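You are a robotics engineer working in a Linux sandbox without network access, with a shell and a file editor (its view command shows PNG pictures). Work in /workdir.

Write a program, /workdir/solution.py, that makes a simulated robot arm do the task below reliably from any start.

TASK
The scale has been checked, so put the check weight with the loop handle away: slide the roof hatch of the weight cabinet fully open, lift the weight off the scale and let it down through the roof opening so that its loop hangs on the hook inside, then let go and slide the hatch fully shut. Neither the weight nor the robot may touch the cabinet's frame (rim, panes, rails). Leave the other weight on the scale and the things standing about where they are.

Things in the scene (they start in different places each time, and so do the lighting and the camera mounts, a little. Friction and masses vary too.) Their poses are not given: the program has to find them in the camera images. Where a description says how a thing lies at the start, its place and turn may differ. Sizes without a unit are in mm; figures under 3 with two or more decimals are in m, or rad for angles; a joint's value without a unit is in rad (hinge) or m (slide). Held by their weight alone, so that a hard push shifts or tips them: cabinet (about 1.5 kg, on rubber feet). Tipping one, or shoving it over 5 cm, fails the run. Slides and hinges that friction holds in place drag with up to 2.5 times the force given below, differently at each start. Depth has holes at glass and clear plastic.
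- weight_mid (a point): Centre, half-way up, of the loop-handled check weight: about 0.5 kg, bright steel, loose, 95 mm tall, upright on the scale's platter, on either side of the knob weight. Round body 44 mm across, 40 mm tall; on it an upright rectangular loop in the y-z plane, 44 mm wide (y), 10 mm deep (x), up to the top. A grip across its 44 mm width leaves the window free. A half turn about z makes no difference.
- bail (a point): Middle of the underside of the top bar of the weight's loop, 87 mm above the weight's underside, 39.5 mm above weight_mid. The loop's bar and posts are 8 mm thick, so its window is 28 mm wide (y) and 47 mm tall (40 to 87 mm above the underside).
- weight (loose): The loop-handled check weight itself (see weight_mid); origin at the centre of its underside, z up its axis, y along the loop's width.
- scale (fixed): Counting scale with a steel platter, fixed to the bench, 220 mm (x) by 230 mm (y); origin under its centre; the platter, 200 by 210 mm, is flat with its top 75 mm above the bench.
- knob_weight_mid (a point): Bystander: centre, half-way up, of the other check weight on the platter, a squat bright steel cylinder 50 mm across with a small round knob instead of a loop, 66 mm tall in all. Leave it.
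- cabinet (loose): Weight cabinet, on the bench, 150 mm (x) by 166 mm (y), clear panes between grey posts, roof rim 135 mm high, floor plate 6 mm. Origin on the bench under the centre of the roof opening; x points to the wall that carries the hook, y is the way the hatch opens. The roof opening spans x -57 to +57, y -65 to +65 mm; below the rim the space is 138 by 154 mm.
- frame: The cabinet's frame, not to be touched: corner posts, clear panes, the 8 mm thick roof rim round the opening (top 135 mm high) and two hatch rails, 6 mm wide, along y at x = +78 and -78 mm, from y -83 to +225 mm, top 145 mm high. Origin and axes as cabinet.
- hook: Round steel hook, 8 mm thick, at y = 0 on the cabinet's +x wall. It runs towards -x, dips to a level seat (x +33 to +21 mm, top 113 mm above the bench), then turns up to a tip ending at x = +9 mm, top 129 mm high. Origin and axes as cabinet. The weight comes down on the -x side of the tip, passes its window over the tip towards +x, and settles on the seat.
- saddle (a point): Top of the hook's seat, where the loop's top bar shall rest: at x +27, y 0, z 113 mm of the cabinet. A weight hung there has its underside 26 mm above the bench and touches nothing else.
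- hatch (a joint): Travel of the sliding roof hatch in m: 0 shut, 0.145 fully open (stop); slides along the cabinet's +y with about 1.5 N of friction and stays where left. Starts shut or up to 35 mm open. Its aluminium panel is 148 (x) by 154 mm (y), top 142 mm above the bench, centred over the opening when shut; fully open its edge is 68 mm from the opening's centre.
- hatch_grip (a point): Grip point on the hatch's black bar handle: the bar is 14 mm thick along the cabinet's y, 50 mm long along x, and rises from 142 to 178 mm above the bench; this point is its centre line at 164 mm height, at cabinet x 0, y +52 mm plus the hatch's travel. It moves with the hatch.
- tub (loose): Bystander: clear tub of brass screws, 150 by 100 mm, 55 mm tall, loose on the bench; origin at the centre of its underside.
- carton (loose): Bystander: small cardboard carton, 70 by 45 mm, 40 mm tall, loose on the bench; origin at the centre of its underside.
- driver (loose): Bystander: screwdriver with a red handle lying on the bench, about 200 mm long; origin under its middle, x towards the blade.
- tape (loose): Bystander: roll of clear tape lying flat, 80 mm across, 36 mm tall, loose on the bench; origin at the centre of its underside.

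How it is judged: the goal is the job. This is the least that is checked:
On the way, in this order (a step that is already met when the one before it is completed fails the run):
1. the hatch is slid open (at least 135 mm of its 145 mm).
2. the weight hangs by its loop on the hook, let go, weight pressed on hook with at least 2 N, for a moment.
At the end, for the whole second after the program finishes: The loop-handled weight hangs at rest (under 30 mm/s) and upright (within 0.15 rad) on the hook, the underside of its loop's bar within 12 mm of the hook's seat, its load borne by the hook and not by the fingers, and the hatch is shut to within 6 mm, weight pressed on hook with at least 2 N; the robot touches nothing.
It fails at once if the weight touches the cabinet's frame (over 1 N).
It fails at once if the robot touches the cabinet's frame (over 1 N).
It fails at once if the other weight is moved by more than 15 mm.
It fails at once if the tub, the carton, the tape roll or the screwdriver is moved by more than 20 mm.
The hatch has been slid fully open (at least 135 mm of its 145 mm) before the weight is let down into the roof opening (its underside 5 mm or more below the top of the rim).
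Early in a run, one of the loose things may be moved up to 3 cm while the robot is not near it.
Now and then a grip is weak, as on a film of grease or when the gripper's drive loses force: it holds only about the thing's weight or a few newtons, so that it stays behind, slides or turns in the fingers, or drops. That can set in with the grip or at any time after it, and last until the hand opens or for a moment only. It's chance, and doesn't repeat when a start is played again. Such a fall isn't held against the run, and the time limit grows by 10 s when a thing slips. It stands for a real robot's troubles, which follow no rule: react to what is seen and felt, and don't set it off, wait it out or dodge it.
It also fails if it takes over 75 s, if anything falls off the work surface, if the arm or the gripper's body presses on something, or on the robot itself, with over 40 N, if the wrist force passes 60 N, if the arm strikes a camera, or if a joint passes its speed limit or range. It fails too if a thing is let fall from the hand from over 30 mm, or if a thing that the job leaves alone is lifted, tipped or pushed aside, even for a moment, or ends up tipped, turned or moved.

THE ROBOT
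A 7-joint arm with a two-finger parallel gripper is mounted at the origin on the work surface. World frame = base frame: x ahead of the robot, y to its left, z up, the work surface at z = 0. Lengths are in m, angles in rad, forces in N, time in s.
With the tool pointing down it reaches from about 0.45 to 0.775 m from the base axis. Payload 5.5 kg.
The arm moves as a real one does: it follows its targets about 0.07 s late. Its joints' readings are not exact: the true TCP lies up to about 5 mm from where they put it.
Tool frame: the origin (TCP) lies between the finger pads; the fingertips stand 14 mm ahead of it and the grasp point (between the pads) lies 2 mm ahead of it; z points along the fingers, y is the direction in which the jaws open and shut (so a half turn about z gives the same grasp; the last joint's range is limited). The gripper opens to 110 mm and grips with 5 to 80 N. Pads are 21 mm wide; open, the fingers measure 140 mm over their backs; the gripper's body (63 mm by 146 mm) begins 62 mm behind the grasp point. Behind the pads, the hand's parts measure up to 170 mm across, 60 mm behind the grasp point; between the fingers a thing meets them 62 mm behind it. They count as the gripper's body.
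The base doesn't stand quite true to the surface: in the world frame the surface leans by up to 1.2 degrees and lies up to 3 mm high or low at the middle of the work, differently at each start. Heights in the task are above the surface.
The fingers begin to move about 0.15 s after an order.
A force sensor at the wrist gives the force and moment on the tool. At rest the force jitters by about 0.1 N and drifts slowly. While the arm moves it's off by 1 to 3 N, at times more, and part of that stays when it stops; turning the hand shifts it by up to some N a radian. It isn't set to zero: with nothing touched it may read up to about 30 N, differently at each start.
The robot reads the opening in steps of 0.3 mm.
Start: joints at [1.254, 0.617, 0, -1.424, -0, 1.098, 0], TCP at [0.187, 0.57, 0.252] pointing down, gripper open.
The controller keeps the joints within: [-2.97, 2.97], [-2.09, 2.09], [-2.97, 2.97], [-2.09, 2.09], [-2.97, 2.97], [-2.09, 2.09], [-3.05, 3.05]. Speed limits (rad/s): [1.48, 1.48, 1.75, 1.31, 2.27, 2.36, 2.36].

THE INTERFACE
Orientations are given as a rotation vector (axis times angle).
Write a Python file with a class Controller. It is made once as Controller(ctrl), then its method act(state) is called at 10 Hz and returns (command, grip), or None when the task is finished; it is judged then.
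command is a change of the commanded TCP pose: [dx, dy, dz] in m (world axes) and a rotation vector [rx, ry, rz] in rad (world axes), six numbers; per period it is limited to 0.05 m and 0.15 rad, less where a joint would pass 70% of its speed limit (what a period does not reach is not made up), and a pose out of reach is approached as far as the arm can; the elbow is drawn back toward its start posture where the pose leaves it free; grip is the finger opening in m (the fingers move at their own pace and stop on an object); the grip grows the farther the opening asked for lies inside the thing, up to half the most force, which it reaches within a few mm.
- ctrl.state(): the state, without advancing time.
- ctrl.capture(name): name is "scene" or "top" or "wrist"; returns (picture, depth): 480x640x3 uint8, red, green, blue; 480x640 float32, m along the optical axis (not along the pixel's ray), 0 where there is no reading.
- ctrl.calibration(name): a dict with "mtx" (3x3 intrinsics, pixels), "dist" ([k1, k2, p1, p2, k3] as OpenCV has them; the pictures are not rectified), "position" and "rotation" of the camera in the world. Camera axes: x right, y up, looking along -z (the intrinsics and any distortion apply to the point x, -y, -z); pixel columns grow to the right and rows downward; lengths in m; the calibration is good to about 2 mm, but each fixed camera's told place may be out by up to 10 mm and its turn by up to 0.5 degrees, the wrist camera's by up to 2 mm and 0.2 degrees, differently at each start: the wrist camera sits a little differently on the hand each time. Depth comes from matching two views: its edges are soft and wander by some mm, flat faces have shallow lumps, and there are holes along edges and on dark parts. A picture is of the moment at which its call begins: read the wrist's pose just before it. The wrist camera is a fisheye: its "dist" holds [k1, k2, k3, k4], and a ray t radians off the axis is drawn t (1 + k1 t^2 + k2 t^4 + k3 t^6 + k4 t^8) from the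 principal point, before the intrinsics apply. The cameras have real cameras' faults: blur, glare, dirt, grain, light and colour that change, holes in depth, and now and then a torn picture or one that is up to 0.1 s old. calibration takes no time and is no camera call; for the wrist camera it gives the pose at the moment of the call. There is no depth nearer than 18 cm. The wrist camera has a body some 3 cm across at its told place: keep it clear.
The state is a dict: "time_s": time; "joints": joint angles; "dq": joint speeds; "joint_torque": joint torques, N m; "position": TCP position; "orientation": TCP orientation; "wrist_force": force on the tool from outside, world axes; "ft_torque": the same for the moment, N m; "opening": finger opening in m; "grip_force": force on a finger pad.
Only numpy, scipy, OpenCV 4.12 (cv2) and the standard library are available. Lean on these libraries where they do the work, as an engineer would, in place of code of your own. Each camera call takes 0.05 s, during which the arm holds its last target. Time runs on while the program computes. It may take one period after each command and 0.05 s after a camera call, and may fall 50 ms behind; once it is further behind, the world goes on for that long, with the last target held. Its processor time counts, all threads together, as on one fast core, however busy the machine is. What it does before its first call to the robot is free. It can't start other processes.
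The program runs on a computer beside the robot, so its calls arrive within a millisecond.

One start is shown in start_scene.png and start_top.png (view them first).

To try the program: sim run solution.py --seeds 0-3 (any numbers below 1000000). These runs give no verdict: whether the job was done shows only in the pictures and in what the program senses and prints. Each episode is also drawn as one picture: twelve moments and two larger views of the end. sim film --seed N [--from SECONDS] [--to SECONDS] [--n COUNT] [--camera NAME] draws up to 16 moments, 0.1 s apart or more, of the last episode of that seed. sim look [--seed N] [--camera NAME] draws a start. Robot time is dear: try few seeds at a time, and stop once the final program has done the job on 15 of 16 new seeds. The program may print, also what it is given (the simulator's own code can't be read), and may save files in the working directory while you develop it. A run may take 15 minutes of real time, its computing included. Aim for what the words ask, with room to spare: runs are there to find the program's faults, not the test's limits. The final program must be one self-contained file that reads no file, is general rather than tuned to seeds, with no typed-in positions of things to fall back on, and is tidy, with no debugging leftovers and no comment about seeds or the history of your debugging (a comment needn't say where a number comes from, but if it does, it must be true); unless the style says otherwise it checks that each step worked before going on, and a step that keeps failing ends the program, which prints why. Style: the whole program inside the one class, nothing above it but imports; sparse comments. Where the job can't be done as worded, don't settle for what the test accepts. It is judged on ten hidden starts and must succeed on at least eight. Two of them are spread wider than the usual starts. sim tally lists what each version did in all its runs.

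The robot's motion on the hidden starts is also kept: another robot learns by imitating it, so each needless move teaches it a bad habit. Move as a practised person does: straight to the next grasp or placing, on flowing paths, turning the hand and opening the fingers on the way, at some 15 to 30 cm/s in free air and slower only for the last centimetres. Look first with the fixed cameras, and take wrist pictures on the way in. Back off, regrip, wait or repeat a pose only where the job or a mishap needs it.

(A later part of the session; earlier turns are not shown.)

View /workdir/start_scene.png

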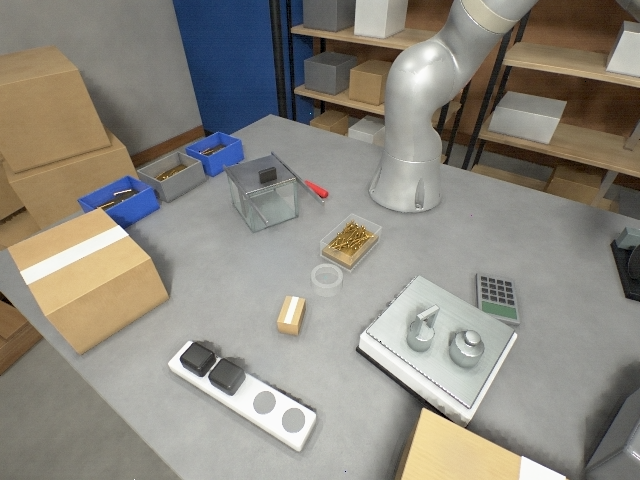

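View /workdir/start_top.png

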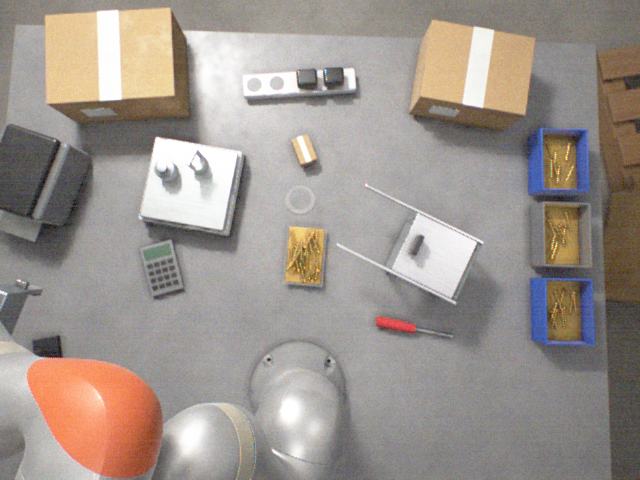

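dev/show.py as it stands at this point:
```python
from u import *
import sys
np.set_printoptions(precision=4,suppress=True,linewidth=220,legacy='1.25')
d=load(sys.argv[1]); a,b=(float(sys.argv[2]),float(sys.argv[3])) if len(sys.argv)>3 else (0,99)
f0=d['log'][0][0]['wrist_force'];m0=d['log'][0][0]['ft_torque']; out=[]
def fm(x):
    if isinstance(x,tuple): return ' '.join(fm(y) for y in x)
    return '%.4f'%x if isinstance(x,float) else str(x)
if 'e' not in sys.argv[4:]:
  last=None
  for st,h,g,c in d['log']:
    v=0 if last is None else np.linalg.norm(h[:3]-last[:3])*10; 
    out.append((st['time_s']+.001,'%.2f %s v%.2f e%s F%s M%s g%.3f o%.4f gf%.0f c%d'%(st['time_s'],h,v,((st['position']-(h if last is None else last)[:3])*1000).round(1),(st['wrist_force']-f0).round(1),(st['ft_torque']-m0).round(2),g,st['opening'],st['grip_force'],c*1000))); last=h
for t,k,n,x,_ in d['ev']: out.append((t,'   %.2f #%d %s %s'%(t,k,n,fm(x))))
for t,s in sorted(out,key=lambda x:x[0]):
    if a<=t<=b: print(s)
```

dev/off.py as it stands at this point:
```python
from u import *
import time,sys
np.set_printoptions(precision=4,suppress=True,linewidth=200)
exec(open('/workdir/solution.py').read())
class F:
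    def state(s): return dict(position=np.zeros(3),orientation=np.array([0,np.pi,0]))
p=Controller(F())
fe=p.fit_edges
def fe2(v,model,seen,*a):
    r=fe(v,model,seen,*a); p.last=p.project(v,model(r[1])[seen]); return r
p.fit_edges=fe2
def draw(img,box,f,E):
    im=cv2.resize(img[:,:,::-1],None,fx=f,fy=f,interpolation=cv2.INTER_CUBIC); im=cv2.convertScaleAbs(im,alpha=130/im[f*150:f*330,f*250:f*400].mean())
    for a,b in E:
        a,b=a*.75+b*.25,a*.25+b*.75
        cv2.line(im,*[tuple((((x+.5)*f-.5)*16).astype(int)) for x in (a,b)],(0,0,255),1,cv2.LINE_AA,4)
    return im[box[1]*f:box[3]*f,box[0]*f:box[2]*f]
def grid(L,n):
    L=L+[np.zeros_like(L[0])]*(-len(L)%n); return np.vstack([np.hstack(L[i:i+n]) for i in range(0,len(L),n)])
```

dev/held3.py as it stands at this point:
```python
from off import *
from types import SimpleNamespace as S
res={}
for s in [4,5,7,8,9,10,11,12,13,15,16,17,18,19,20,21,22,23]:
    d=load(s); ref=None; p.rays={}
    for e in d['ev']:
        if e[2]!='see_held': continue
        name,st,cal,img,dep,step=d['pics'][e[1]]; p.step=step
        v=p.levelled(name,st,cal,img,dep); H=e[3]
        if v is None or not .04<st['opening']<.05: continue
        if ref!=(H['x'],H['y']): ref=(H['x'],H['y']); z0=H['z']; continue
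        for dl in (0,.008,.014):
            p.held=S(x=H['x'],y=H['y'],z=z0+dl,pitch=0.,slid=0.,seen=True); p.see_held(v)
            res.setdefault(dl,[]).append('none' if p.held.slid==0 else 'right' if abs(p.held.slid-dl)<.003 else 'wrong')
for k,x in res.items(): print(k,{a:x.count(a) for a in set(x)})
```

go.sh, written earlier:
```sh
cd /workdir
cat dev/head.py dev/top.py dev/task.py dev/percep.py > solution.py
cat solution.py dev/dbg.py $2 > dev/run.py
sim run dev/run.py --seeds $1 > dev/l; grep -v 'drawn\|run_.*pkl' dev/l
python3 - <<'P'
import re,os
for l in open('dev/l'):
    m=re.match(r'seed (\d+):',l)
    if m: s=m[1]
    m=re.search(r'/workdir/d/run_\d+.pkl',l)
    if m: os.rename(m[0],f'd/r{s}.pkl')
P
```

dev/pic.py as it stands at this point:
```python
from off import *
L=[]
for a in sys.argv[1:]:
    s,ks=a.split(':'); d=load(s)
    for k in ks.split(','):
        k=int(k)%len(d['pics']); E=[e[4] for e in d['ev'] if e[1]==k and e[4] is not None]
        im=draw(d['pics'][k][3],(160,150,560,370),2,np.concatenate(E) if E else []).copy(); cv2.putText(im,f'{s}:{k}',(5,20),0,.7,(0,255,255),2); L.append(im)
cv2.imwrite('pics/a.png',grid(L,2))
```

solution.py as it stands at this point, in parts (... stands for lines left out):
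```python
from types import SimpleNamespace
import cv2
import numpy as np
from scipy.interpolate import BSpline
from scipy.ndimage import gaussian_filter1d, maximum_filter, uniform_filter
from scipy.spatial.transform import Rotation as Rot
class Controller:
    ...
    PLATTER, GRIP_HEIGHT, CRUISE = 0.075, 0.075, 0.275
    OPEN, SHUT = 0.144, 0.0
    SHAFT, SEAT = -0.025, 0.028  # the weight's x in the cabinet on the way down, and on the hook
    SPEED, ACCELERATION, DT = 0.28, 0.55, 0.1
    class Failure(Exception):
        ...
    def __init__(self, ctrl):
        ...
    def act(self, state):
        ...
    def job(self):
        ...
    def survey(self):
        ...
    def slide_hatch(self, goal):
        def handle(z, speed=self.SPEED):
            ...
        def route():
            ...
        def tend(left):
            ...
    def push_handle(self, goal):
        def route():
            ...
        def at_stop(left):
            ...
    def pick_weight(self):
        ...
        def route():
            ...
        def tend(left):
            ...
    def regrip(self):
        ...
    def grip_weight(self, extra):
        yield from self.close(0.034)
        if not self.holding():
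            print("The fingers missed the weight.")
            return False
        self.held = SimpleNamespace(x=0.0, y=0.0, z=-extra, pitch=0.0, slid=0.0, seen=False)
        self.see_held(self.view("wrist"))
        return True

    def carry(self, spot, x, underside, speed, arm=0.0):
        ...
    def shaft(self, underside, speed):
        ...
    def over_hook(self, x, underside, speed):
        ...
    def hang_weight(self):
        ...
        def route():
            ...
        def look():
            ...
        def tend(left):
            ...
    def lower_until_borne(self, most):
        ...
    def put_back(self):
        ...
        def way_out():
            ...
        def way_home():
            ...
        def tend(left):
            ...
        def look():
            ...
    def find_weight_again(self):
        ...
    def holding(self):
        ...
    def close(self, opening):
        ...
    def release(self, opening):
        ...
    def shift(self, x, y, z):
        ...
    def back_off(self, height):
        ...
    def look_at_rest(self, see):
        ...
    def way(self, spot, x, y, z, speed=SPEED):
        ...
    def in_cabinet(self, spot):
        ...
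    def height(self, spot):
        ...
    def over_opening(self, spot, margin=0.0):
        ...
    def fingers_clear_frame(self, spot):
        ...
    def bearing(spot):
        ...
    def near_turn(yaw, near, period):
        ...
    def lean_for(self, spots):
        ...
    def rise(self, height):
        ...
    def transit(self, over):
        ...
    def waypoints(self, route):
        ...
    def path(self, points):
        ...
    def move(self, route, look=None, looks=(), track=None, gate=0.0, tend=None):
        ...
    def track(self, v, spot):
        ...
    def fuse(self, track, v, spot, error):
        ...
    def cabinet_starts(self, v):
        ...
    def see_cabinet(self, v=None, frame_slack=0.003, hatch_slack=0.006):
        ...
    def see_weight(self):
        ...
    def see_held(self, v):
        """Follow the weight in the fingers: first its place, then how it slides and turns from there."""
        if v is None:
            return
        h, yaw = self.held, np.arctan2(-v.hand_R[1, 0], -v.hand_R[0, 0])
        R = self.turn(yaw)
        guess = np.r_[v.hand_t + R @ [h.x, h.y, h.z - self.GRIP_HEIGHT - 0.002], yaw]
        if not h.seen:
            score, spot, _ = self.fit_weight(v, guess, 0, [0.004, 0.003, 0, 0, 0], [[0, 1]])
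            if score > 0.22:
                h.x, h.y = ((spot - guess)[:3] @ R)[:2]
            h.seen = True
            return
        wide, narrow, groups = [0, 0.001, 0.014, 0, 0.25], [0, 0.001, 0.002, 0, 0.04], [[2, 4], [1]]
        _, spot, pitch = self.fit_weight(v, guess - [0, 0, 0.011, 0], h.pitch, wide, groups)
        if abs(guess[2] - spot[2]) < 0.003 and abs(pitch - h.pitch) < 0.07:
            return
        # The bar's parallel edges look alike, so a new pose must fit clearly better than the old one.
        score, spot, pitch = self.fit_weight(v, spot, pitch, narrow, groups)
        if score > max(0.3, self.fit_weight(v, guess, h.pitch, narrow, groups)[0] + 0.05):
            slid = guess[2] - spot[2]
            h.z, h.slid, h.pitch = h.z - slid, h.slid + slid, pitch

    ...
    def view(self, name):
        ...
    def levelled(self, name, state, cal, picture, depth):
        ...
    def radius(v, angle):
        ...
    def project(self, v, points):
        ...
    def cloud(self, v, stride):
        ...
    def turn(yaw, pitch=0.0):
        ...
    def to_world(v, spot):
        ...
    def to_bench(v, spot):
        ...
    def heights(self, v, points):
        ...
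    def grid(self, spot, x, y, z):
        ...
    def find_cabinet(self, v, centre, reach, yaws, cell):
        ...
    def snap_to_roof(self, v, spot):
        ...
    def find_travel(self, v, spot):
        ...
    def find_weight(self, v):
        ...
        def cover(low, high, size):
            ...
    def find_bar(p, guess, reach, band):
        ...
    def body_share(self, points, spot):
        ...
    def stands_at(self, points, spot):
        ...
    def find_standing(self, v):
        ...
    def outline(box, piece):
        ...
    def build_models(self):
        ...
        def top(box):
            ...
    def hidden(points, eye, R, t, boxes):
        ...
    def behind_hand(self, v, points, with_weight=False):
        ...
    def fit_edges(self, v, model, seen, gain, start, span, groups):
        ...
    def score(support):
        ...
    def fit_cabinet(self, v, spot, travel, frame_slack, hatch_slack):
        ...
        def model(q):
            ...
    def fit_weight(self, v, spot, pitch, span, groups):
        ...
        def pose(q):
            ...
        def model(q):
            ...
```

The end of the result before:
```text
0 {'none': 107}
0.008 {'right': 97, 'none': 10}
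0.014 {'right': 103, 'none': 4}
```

```bash
cd /workdir && md5sum solution.py && sim run solution.py --seeds 24-27 | tee dev/f1; sim film --seed 24 --from 18 --to 24 --n 4 --camera wrist
```

```text
1132f3baa41ea353a2454f83e5150bb3  solution.py
seed 24: ran (22.8 s, 0.05 s of it while the program computed)
  peaks (forces smoothed over 0.04 s; joint_speed as a share of its limit): {'wrist_N': 9.34, 'joint_speed': 0.5}
seed 25: ran (21.9 s)
  peaks (forces smoothed over 0.04 s; joint_speed as a share of its limit): {'wrist_N': 9.97, 'joint_speed': 0.43}
seed 26: ran (24.25 s)
  peaks (forces smoothed over 0.04 s; joint_speed as a share of its limit): {'wrist_N': 9.33, 'joint_speed': 0.51}
seed 27: ran (22.95 s)
  peaks (forces smoothed over 0.04 s; joint_speed as a share of its limit): {'wrist_N': 8.47, 'joint_speed': 0.56}
seed 24 drawn, picture: /workdir/pics/film_69_24.png
seed 25 drawn, picture: /workdir/pics/film_69_25.png
seed 26 drawn, picture: /workdir/pics/film_69_26.png
seed 27 drawn, picture: /workdir/pics/film_69_27.png
4 run
picture: /workdir/pics/part_1_24.png
```

```bash
cd /workdir && cat > dev/chk.py <<'P'
import sys,re,subprocess,cv2,numpy as np
t=open(sys.argv[1]).read(); rows=[]
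for s,T in re.findall(r'seed (\d+): ran \(([\d.]+) s',t):
    T=float(T)
    o=subprocess.run(f'sim film --seed {s} --from {T-5.2:.1f} --to {T-4.6:.1f} --n 2 --camera wrist',shell=True,capture_output=True,text=True).stdout
    a=cv2.imread(re.search(r'/workdir\S+png',o)[0]); f=cv2.imread(re.search(rf'seed {s} drawn, picture: (\S+)',t)[1])
    a=cv2.resize(a,(1200,a.shape[0]*1200//a.shape[1]))[:450,:600]
    a=cv2.resize(a,(600,450))
    rows.append(np.hstack([a,f[675:1125]]))
cv2.imwrite('pics/a.png',np.vstack(rows))
P
python3 dev/chk.py dev/f1; python3 -c "
import cv2;print(cv2.imread('/workdir/pics/part_2_24.png').shape)"
```

View /workdir/pics/a.png

```text
(450, 1200, 3)
```

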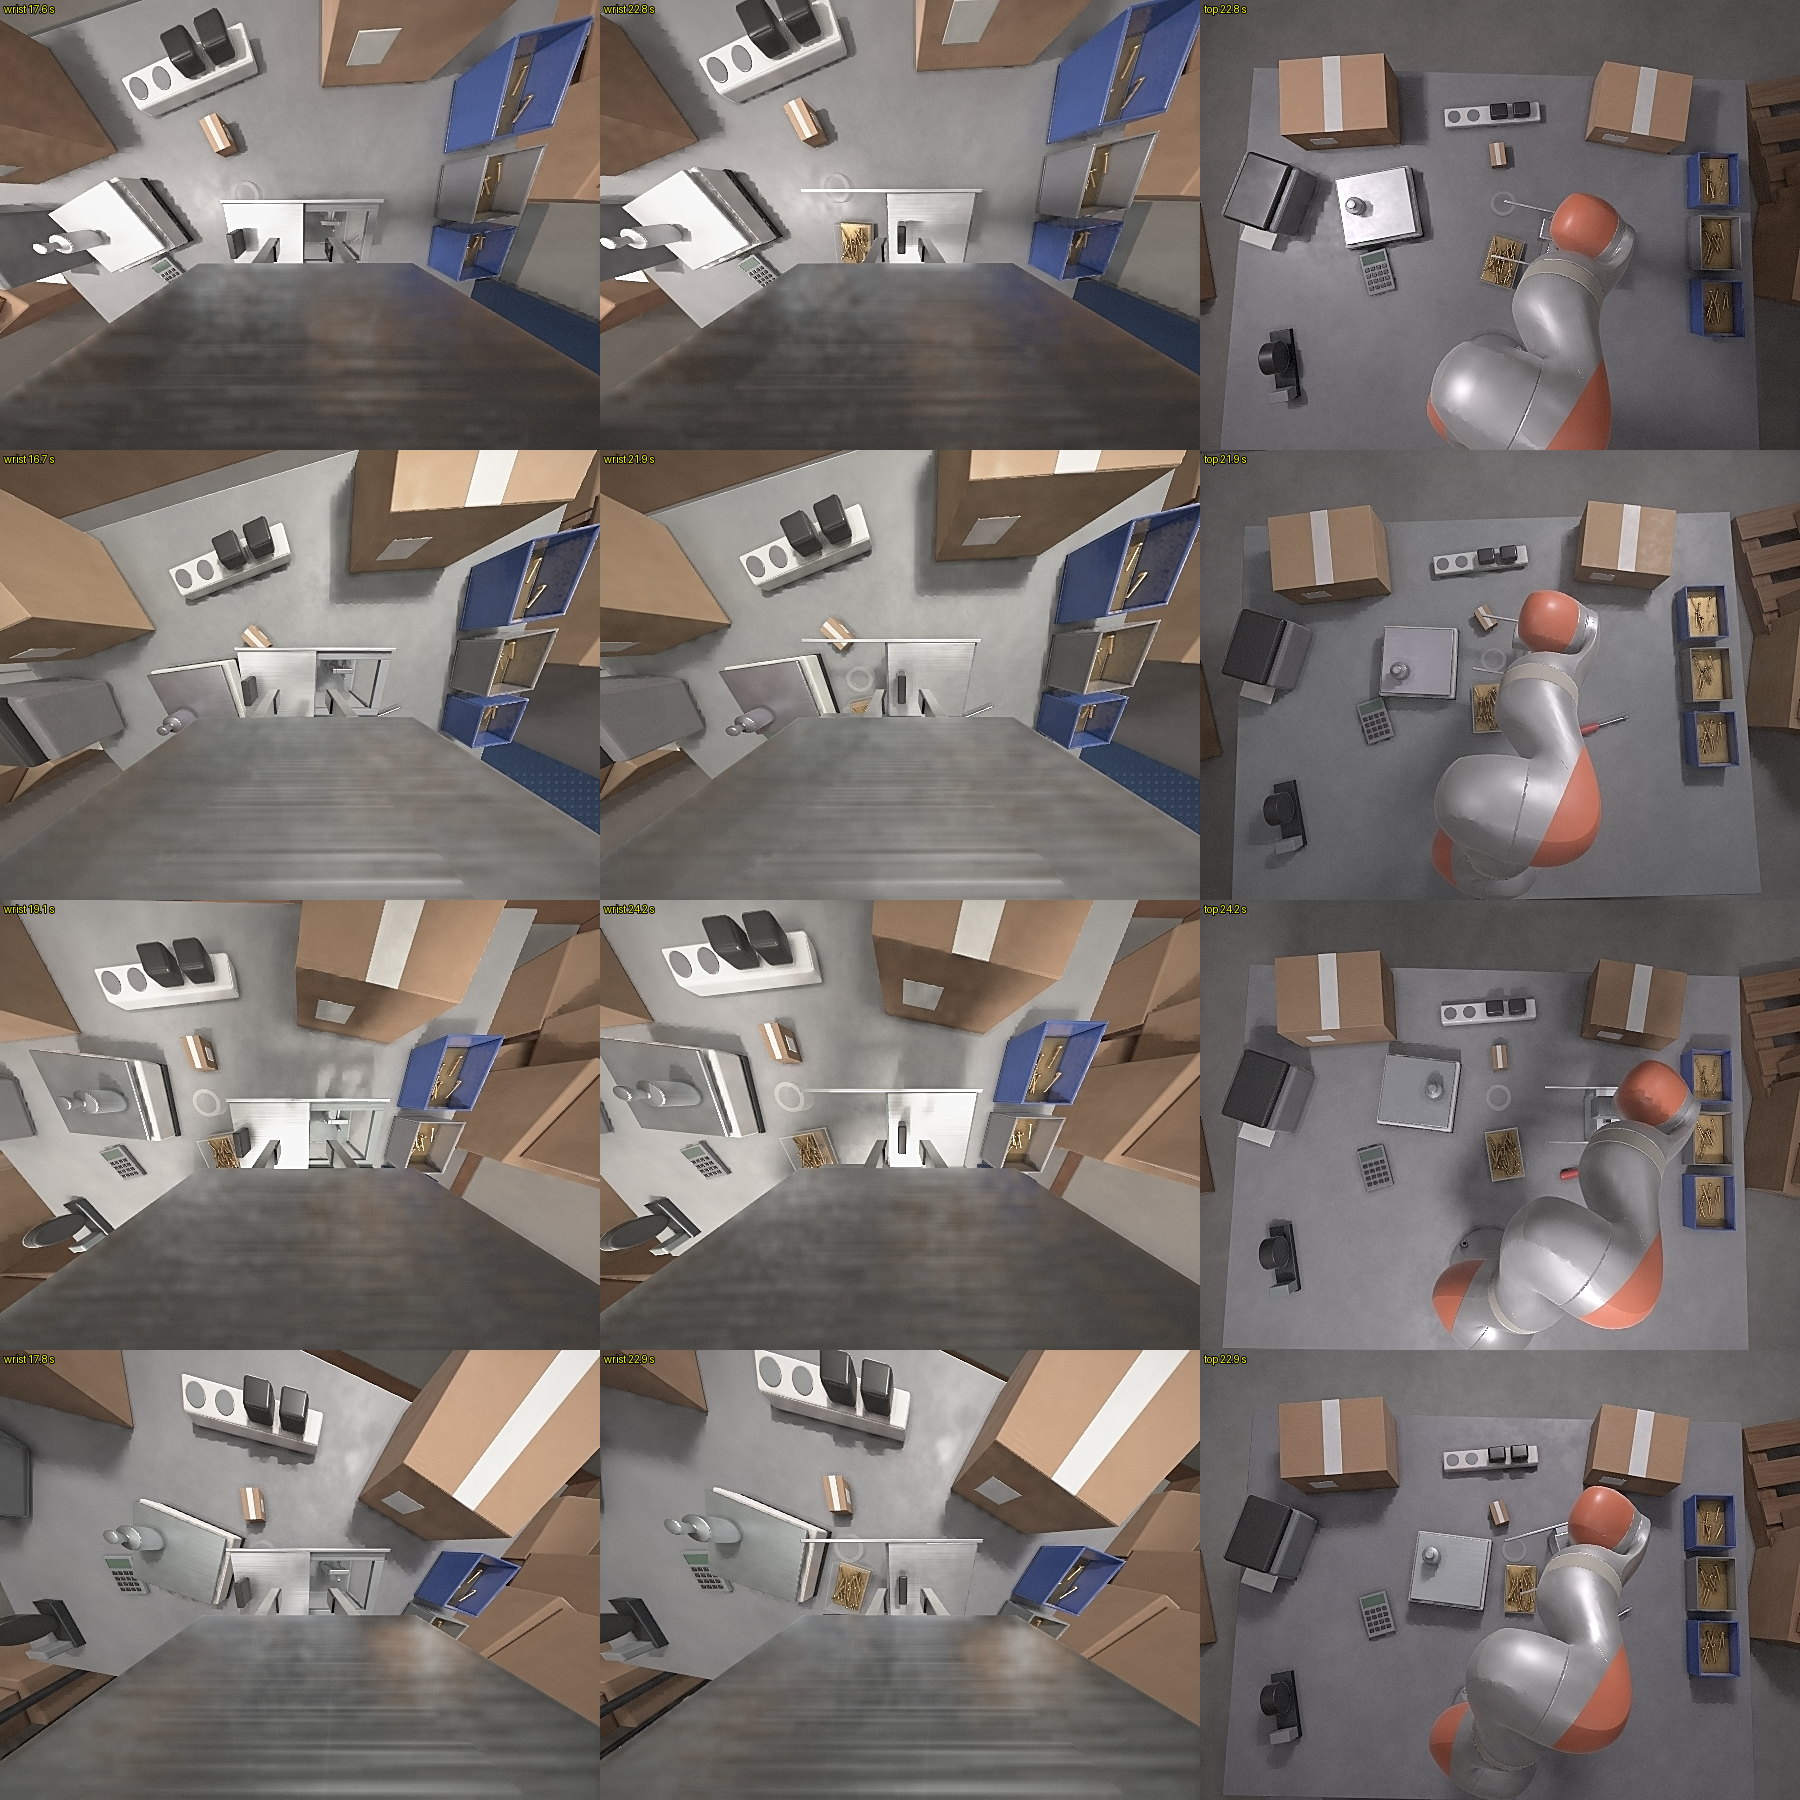

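```bash
cd /workdir && sim run solution.py --seeds 28-31 | tee dev/f2 | grep -v drawn; python3 dev/chk.py dev/f2
```

View /workdir/pics/a.png

```text
seed 28: ran (21.9 s)
  peaks (forces smoothed over 0.04 s; joint_speed as a share of its limit): {'wrist_N': 8.5, 'joint_speed': 0.53}
seed 29: ran (32.3 s)
  peaks (forces smoothed over 0.04 s; joint_speed as a share of its limit): {'wrist_N': 14.63, 'joint_speed': 0.52}
  printed:
    The weight turned in the fingers.
seed 30: ran (23.45 s)
  peaks (forces smoothed over 0.04 s; joint_speed as a share of its limit): {'wrist_N': 10.43, 'joint_speed': 0.35}
seed 31: ran (23.25 s)
  peaks (forces smoothed over 0.04 s; joint_speed as a share of its limit): {'wrist_N': 8.27, 'joint_speed': 0.46}
4 run
```

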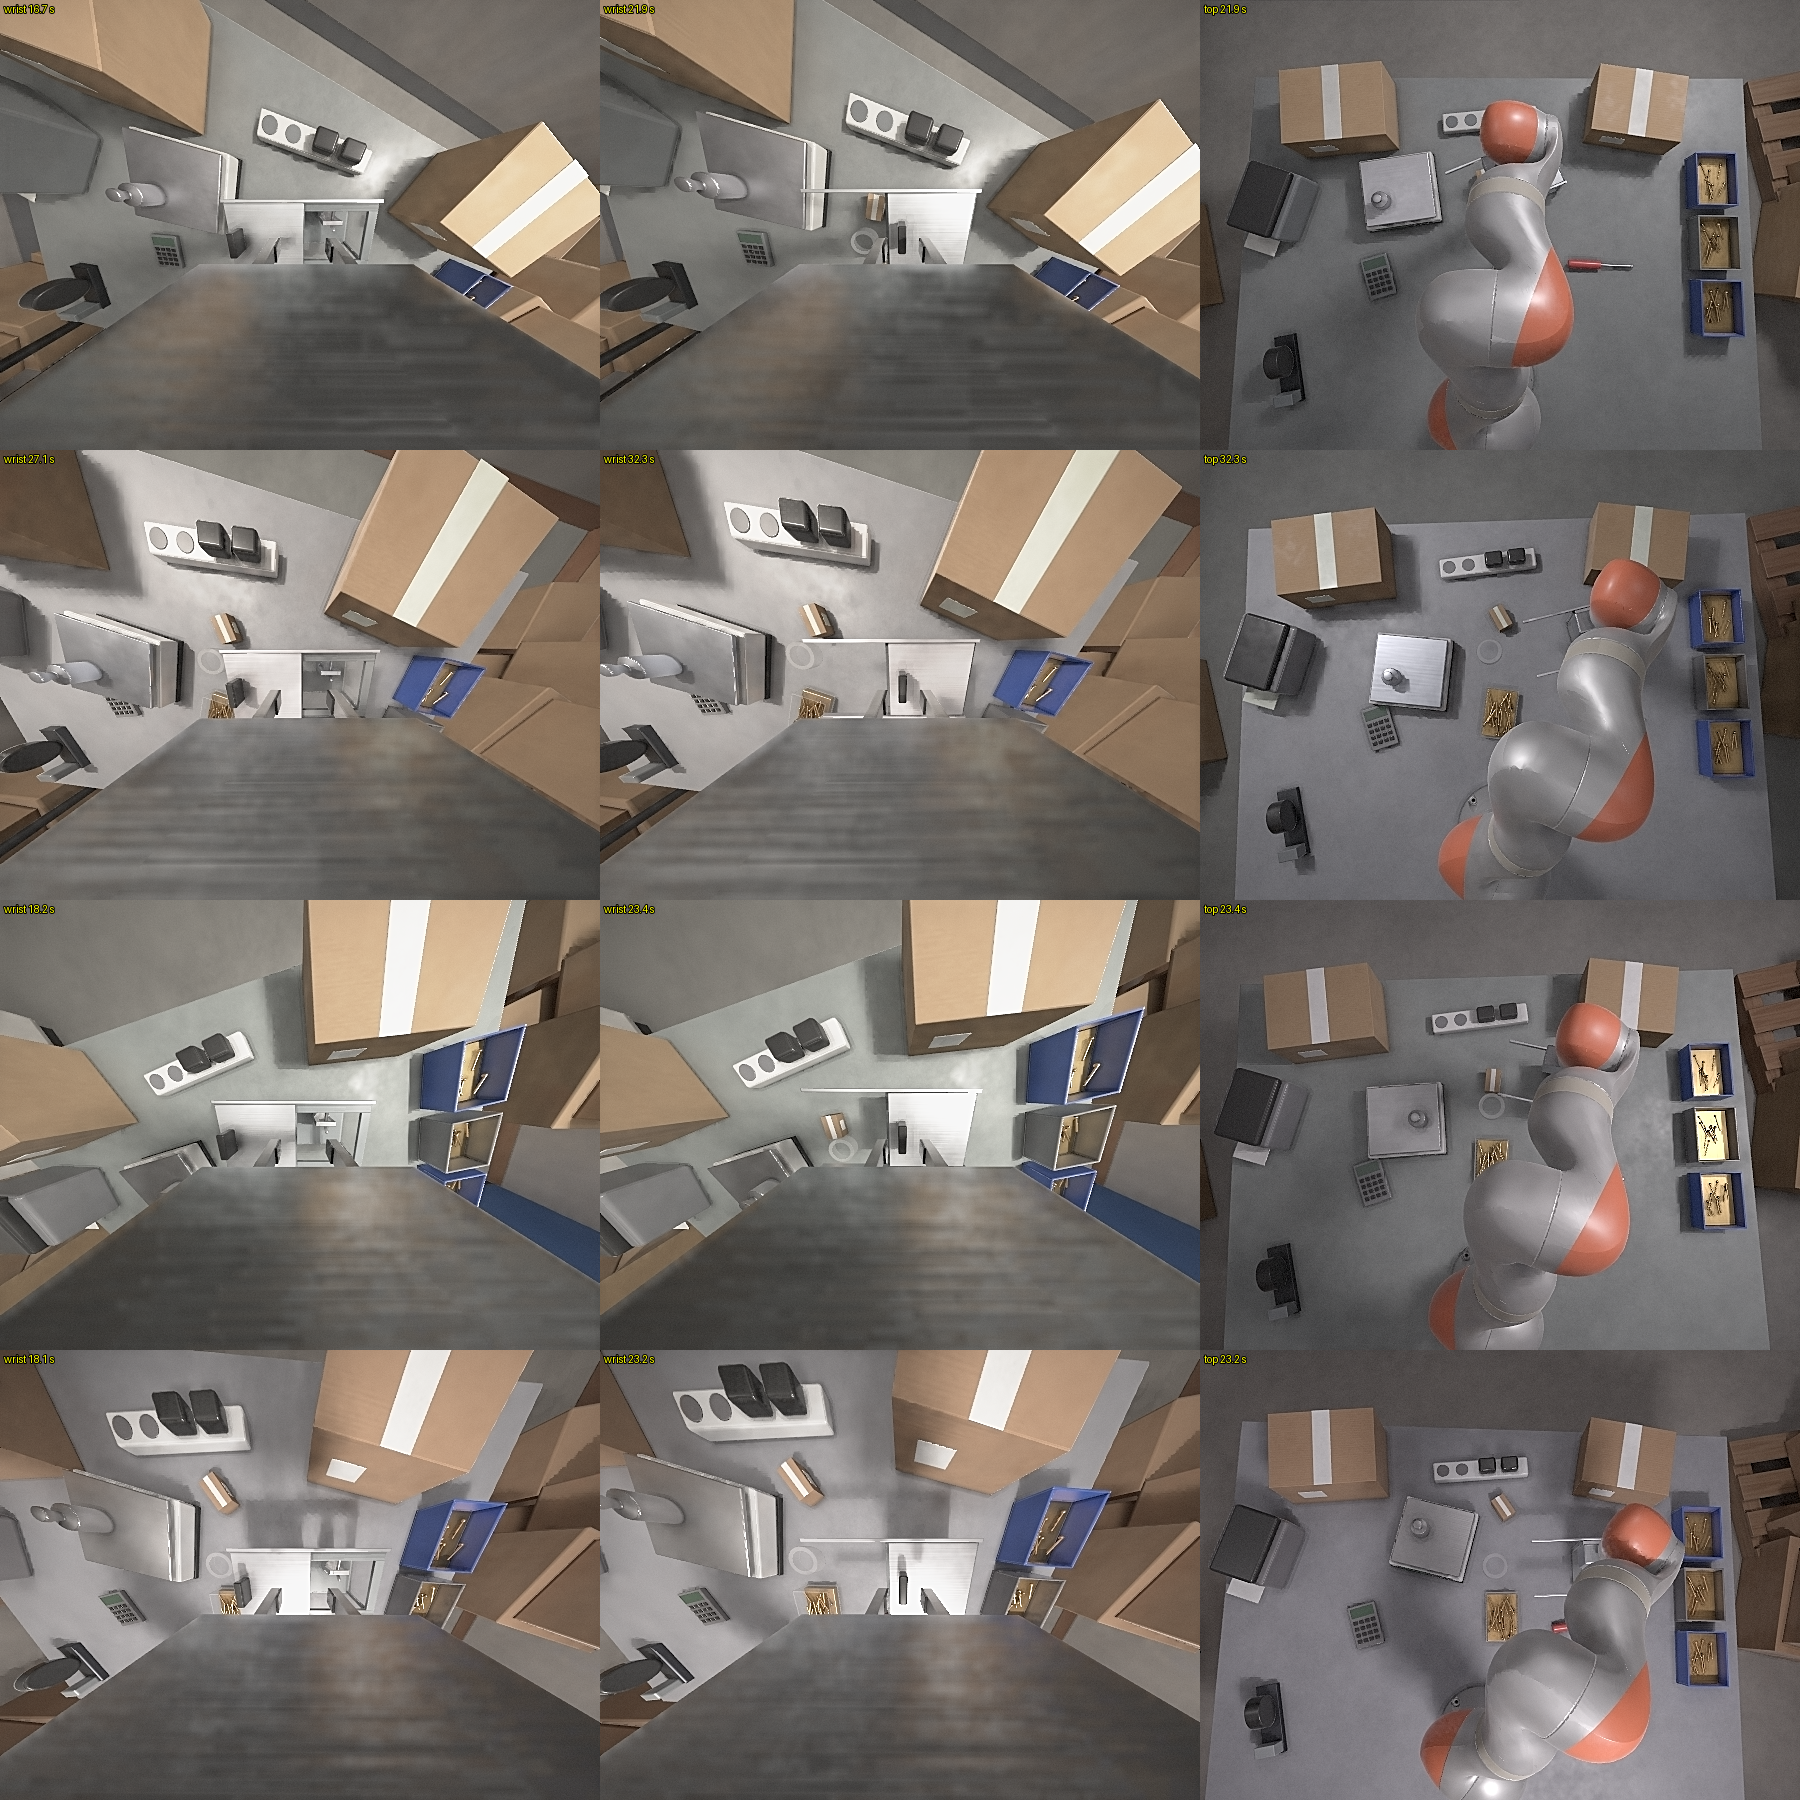

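```bash
cd /workdir && cat > dev/zoom.py <<'P'
import sys,re,subprocess,cv2,numpy as np
s=sys.argv[1]; L=[]
for t in map(float,sys.argv[2:]):
    o=subprocess.run(f'sim film --seed {s} --from {t:.1f} --to {t+.5:.1f} --n 2 --camera wrist',shell=True,capture_output=True,text=True).stdout
    a=cv2.imread(re.search(r'/workdir\S+png',o)[0])
    for k in (0,1):
        c=cv2.resize(a[190:290,k*600+255:k*600+375],None,fx=3.3,fy=3.3,interpolation=cv2.INTER_CUBIC); cv2.putText(c,'%.1f'%(t+.5*k),(5,20),0,.7,(0,255,255),2); L.append(c)
cv2.imwrite('pics/a.png',np.vstack([np.hstack(L[i:i+4]) for i in range(0,len(L),4)]))
P
python3 dev/zoom.py 29 10 11 12 13 14 15 16 17
```

View /workdir/pics/a.png

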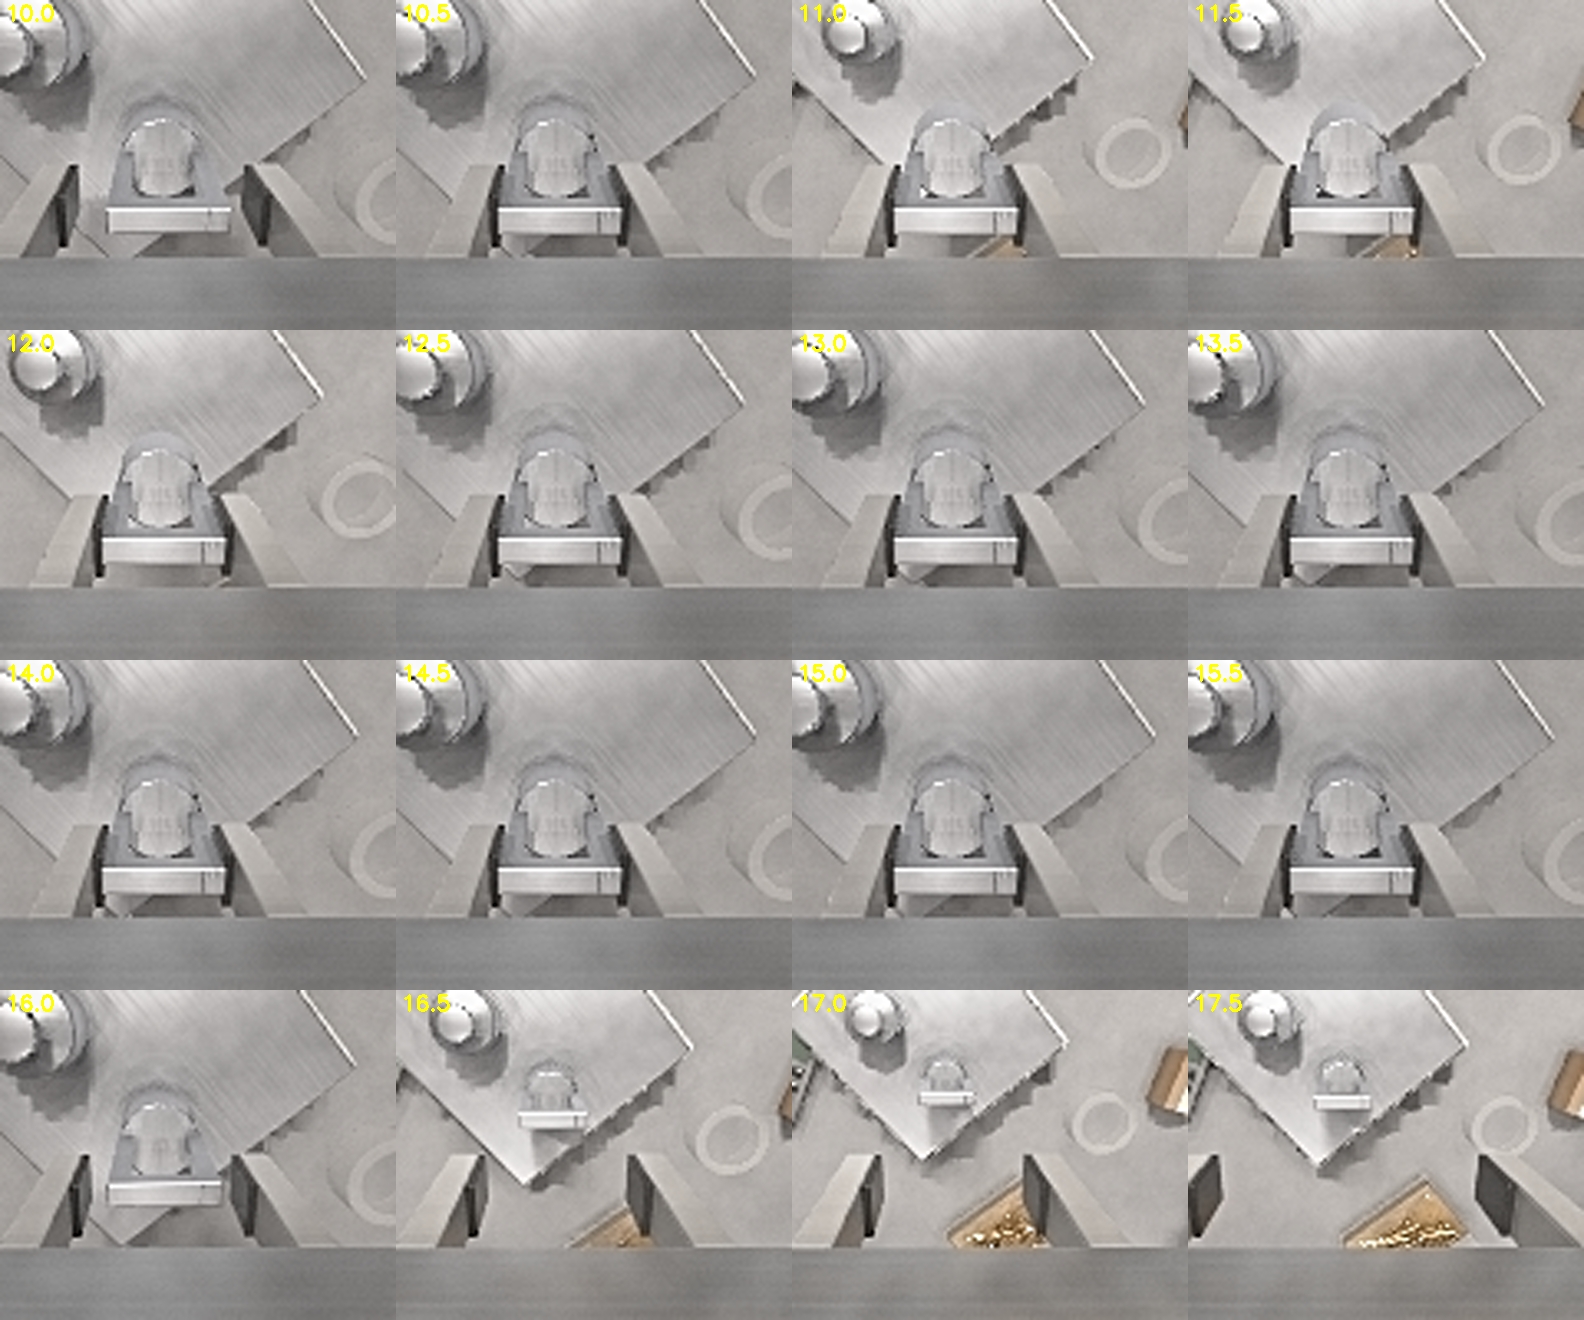

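```bash
cd /workdir && bash dev/go.sh 29; python3 dev/show.py 29 10 13 e | grep -v '^[0-9]' | cut -c1-190; cd dev; python3 - <<'P'
from off import *
d=load(29); L=[]
ks=sorted({e[1] for e in d['ev'] if e[2]=='see_held'})[:2]
for k in ks:
    L.append(draw(d['pics'][k][3],(280,230,400,350),4,[]).copy())
    for e in d['ev']:
        if e[1]==k and e[2]=='fit_weight': L.append(draw(d['pics'][k][3],(280,230,400,350),4,e[4]).copy())
cv2.imwrite('../pics/a.png',grid(L,3))
P
```

View /workdir/pics/a.png

```text
seed 29: ran (32.4 s)
  peaks (forces smoothed over 0.04 s; joint_speed as a share of its limit): {'wrist_N': 14.63, 'joint_speed': 0.52}
  printed:
    The weight turned in the fingers.
1 run
   10.25 #11 fit_weight 0.2953 [0.4443 0.2181 0.0767 0.7338] 0.0000
   10.25 #11 see_held {'x': 0.0029666666666666795, 'y': 0.0013199999999999987, 'z': -0.0, 'pitch': 0.0, 'slid': 0.0, 'seen': True}
   11.00 #12 fit_weight 0.4480 [0.4449 0.2174 0.157  0.7338] 0.1811
   11.00 #12 fit_weight 0.4537 [0.4449 0.2174 0.157  0.7338] 0.1811
   11.00 #12 fit_weight 0.3641 [0.4441 0.2182 0.1679 0.7338] -0.0073
   11.00 #12 see_held {'x': 0.0029666666666666795, 'y': 0.0013199999999999987, 'z': -0.011256666666666665, 'pitch': 0.18107142857142852, 'slid': 0.011256666666666665, 'seen': True}
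   11.35 #13 fit_weight 0.3857 [0.4447 0.2167 0.1734 0.733 ] 0.1702
   11.35 #13 see_held {'x': 0.0029666666666666795, 'y': 0.0013199999999999987, 'z': -0.011256666666666665, 'pitch': 0.18107142857142852, 'slid': 0.011256666666666665, 'seen': True}
   11.80 #14 fit_weight 0.3956 [0.4448 0.2169 0.1364 0.7335] 0.1861
   11.80 #14 see_held {'x': 0.0029666666666666795, 'y': 0.0013199999999999987, 'z': -0.011256666666666665, 'pitch': 0.18107142857142852, 'slid': 0.011256666666666665, 'seen': True}
```

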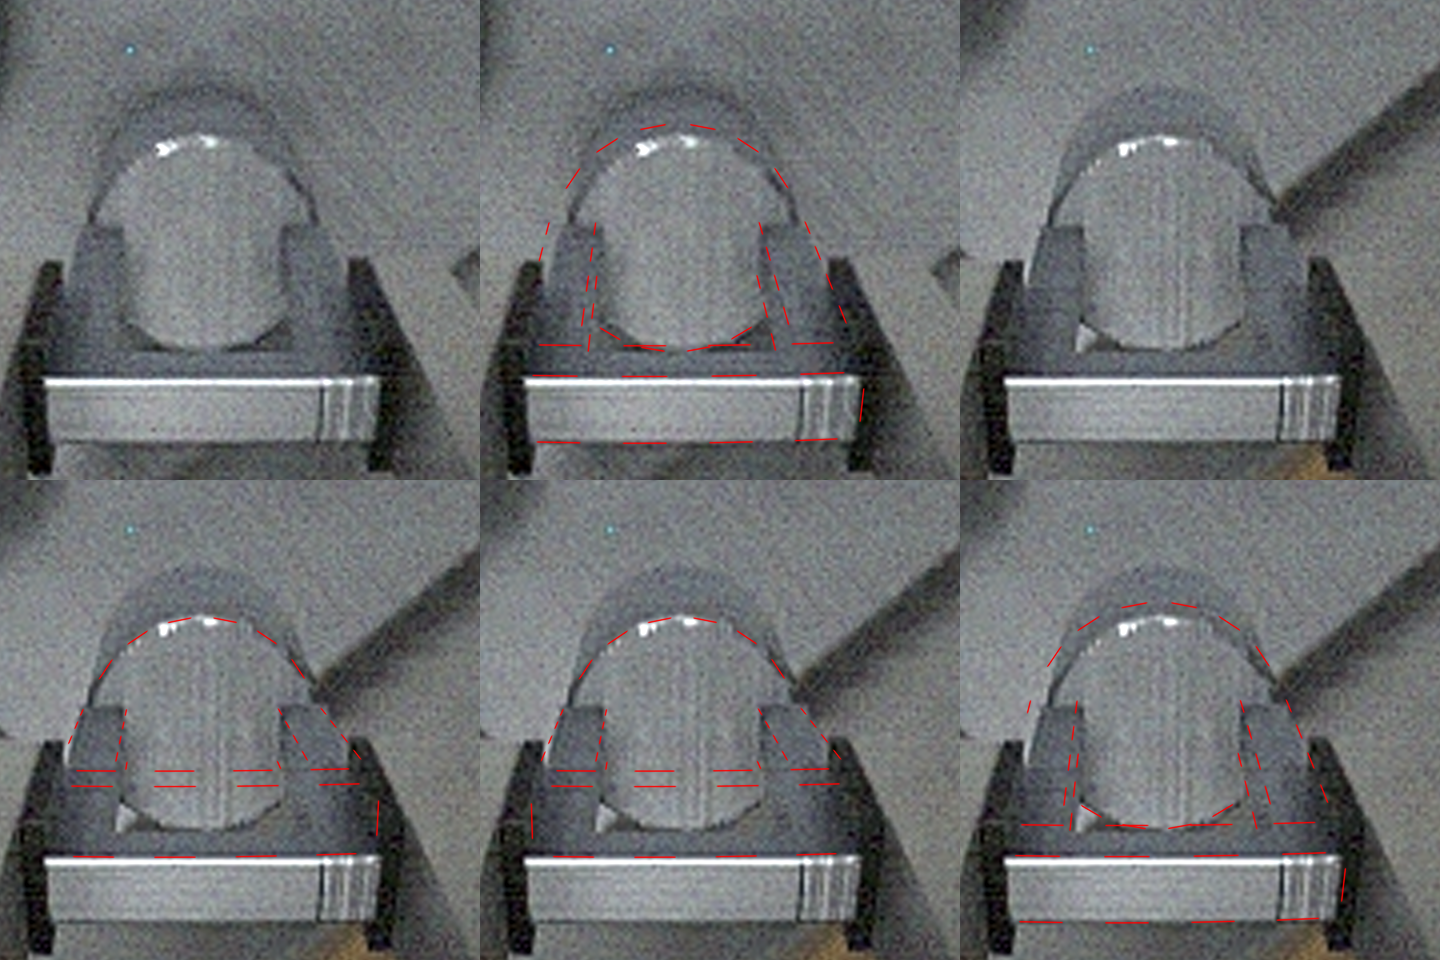

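```bash
cd /workdir && python3 - <<'P'
def rep(a,b):
    n=0
    for f in ('dev/head.py','dev/top.py','dev/task.py','dev/percep.py'):
        t=open(f).read()
        if a in t: n+=t.count(a); open(f,'w').write(t.replace(a,b))
    assert n==1,(n,a)
rep("SimpleNamespace(x=0.0, y=0.0, z=-extra, pitch=0.0, slid=0.0, seen=False)","SimpleNamespace(offset=np.zeros(3), z=-extra, pitch=0.0, slid=0.0, seen=False)")
rep("R @ [h.x, h.y, h.z - self.GRIP_HEIGHT - 0.002], yaw]","R @ (h.offset + [0, 0, h.z - self.GRIP_HEIGHT - 0.002]), yaw]")
rep("[0.004, 0.003, 0, 0, 0], [[0, 1]])","[0.005, 0.003, 0.004, 0, 0], [[0, 1, 2]])")
rep("h.x, h.y = ((spot - guess)[:3] @ R)[:2]","h.offset = (spot - guess)[:3] @ R")
rep('''        if score > max(0.3, self.fit_weight(v, guess, h.pitch, narrow, groups)[0] + 0.05):
''','''        unmoved = self.fit_weight(v, guess, h.pitch, narrow, groups)[0]
        if score > max(0.3, unmoved + 0.05 + abs(pitch - h.pitch)):
''')
rep("# The bar's parallel edges look alike, so a new pose must fit clearly better than the old one.",
    "# The bar's parallel edges look alike, so a new pose must fit clearly better, a tilted one the more so.")
P
cat dev/head.py dev/top.py dev/task.py dev/percep.py > solution.py; awk 'length>120' solution.py
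cat > dev/held3.py <<'P'
from off import *
from types import SimpleNamespace as S
import copy
res={}; fw=p.fit_weight; calls=[]
def f2(*a):
    r=fw(*a); calls.append(r); return r
p.fit_weight=f2
for s in [4,5,6,7,8,9,10,11,12,13,14,15,16,17,18,19,20,21,22,23,29]:
    d=load(s); p.rays={}; out=[]; last=-9
    for e in d['ev']:
        if e[2]!='see_held': continue
        name,st,cal,img,dep,step=d['pics'][e[1]]; p.step=step
        v=p.levelled(name,st,cal,img,dep); H=e[3]
        if v is None or not .04<st['opening']<.05: continue
        if np.linalg.norm(step)<1e-5:
            p.held=S(offset=np.zeros(3),z=H['z'],pitch=0.,slid=0.,seen=False); calls.clear(); t=time.process_time(); p.see_held(v); h0=p.held
            out.append('| %.2f %s %dms'%(calls[0][0],np.round(h0.offset*1000,1),1000*(time.process_time()-t))); continue
        for dl in (0,.005,.008,.014):
            p.held=copy.copy(h0); p.held.z+=dl; calls.clear(); p.see_held(v)
            if dl==0: out.append('/'.join('%.2f'%c[0] for c in calls)+('*%.0f'%(1000*p.held.slid) if p.held.slid else ''))
            if s!=6: res.setdefault(dl,[]).append('none' if p.held.slid==0 else 'right' if abs(p.held.slid-dl)<.003 else 'wrong')
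    print(s,*out)
for k,x in res.items(): print(k,{a:x.count(a) for a in set(x)})
P
cd dev; python3 held3.py
```

```text
4 | 0.43 [-0.4  0.5  0.8] 23ms | 0.49 [0.2 0.7 0.3] 21ms 0.58 0.72 0.68 0.65 0.46 0.41
5 | 0.61 [-0.8 -0.1 -5.1] 21ms 0.69 | 0.56 [-0.1  0.  -3.1] 15ms 0.72 0.61 0.56 0.55 0.43 0.41
6 | 0.69 [-0.4 -0.3 -0.1] 19ms 0.65 0.54/0.55/0.46*10
7 | 0.55 [-1.2  1.  -0.8] 18ms 0.67 0.57 0.58 0.50 0.42
8 | 0.64 [-2.   1.2 -3. ] 18ms 0.61 0.56 0.56 0.63 0.53 0.40
9 | 0.59 [ 1.4 -0.   0.9] 19ms 0.57
10 | 0.54 [-0.   1.9 -3.5] 37ms 0.62
11 | 0.56 [-1.7 -0.1 -2.4] 20ms 0.64 0.60 0.65 0.66 | 0.47 [-0.2 -0.1 -0.4] 17ms 0.55 0.61
12 | 0.43 [-0.4  0.8 -1.4] 21ms 0.62 0.53 0.54 0.50 0.30 0.30
13 | 0.59 [ 0.1 -0.6 -1.1] 22ms 0.59 0.42 0.46 0.45 0.34
14 | 0.47 [-0.9 -0.1 -4.8] 15ms 0.48 0.48 0.45 0.51 0.32 0.13/0.22/0.27
15 | 0.51 [-1.1  2.  -3.4] 18ms 0.50 0.58 0.62 0.62 0.39 0.34
16 | 0.37 [ 0.7  0.5 -1.6] 21ms 0.43 0.53 0.48 0.48 0.46 0.41
17 | 0.49 [-1.4  0.9 -1.3] 13ms 0.62 0.63 0.68 0.71 0.60 0.62
18 | 0.53 [ 0.2  0.4 -0.1] 19ms 0.56 0.64 0.67 0.66 0.67 0.57 0.60 | 0.53 [ 0.3  0.4 -0.1] 13ms 0.55 0.62 0.68 0.63 0.66 0.58
19 | 0.41 [ 0.   1.4 -1.5] 19ms 0.52 0.59 0.57 0.56 0.45 0.38
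20 | 0.45 [ 0.3  0.4 -1.7] 32ms 0.58 0.59 0.60 0.63 0.62 0.50
21 | 0.58 [-2.   0.3 -1.4] 21ms 0.64 0.61 0.58 0.52 0.41 0.39
22 | 0.55 [1.3 0.4 0.2] 21ms 0.63 0.62 0.58 0.56 0.57 0.57
23 | 0.47 [-0.9 -0.1 -3.3] 23ms 0.43 0.49 0.44 | 0.51 [ 0.2  0.  -2.7] 22ms 0.48 0.51 0.52 0.48 0.40 0.32
29 | 0.52 [-0.7  0.2 -6. ] 13ms 0.44 0.46 0.51 | 0.45 [-1.6  0.4 -4.1] 12ms 0.43 0.44 0.46 0.48 0.40 0.34
0 {'none': 122}
0.005 {'right': 94, 'none': 28}
0.008 {'right': 108, 'none': 14}
0.014 {'right': 117, 'none': 5}
```

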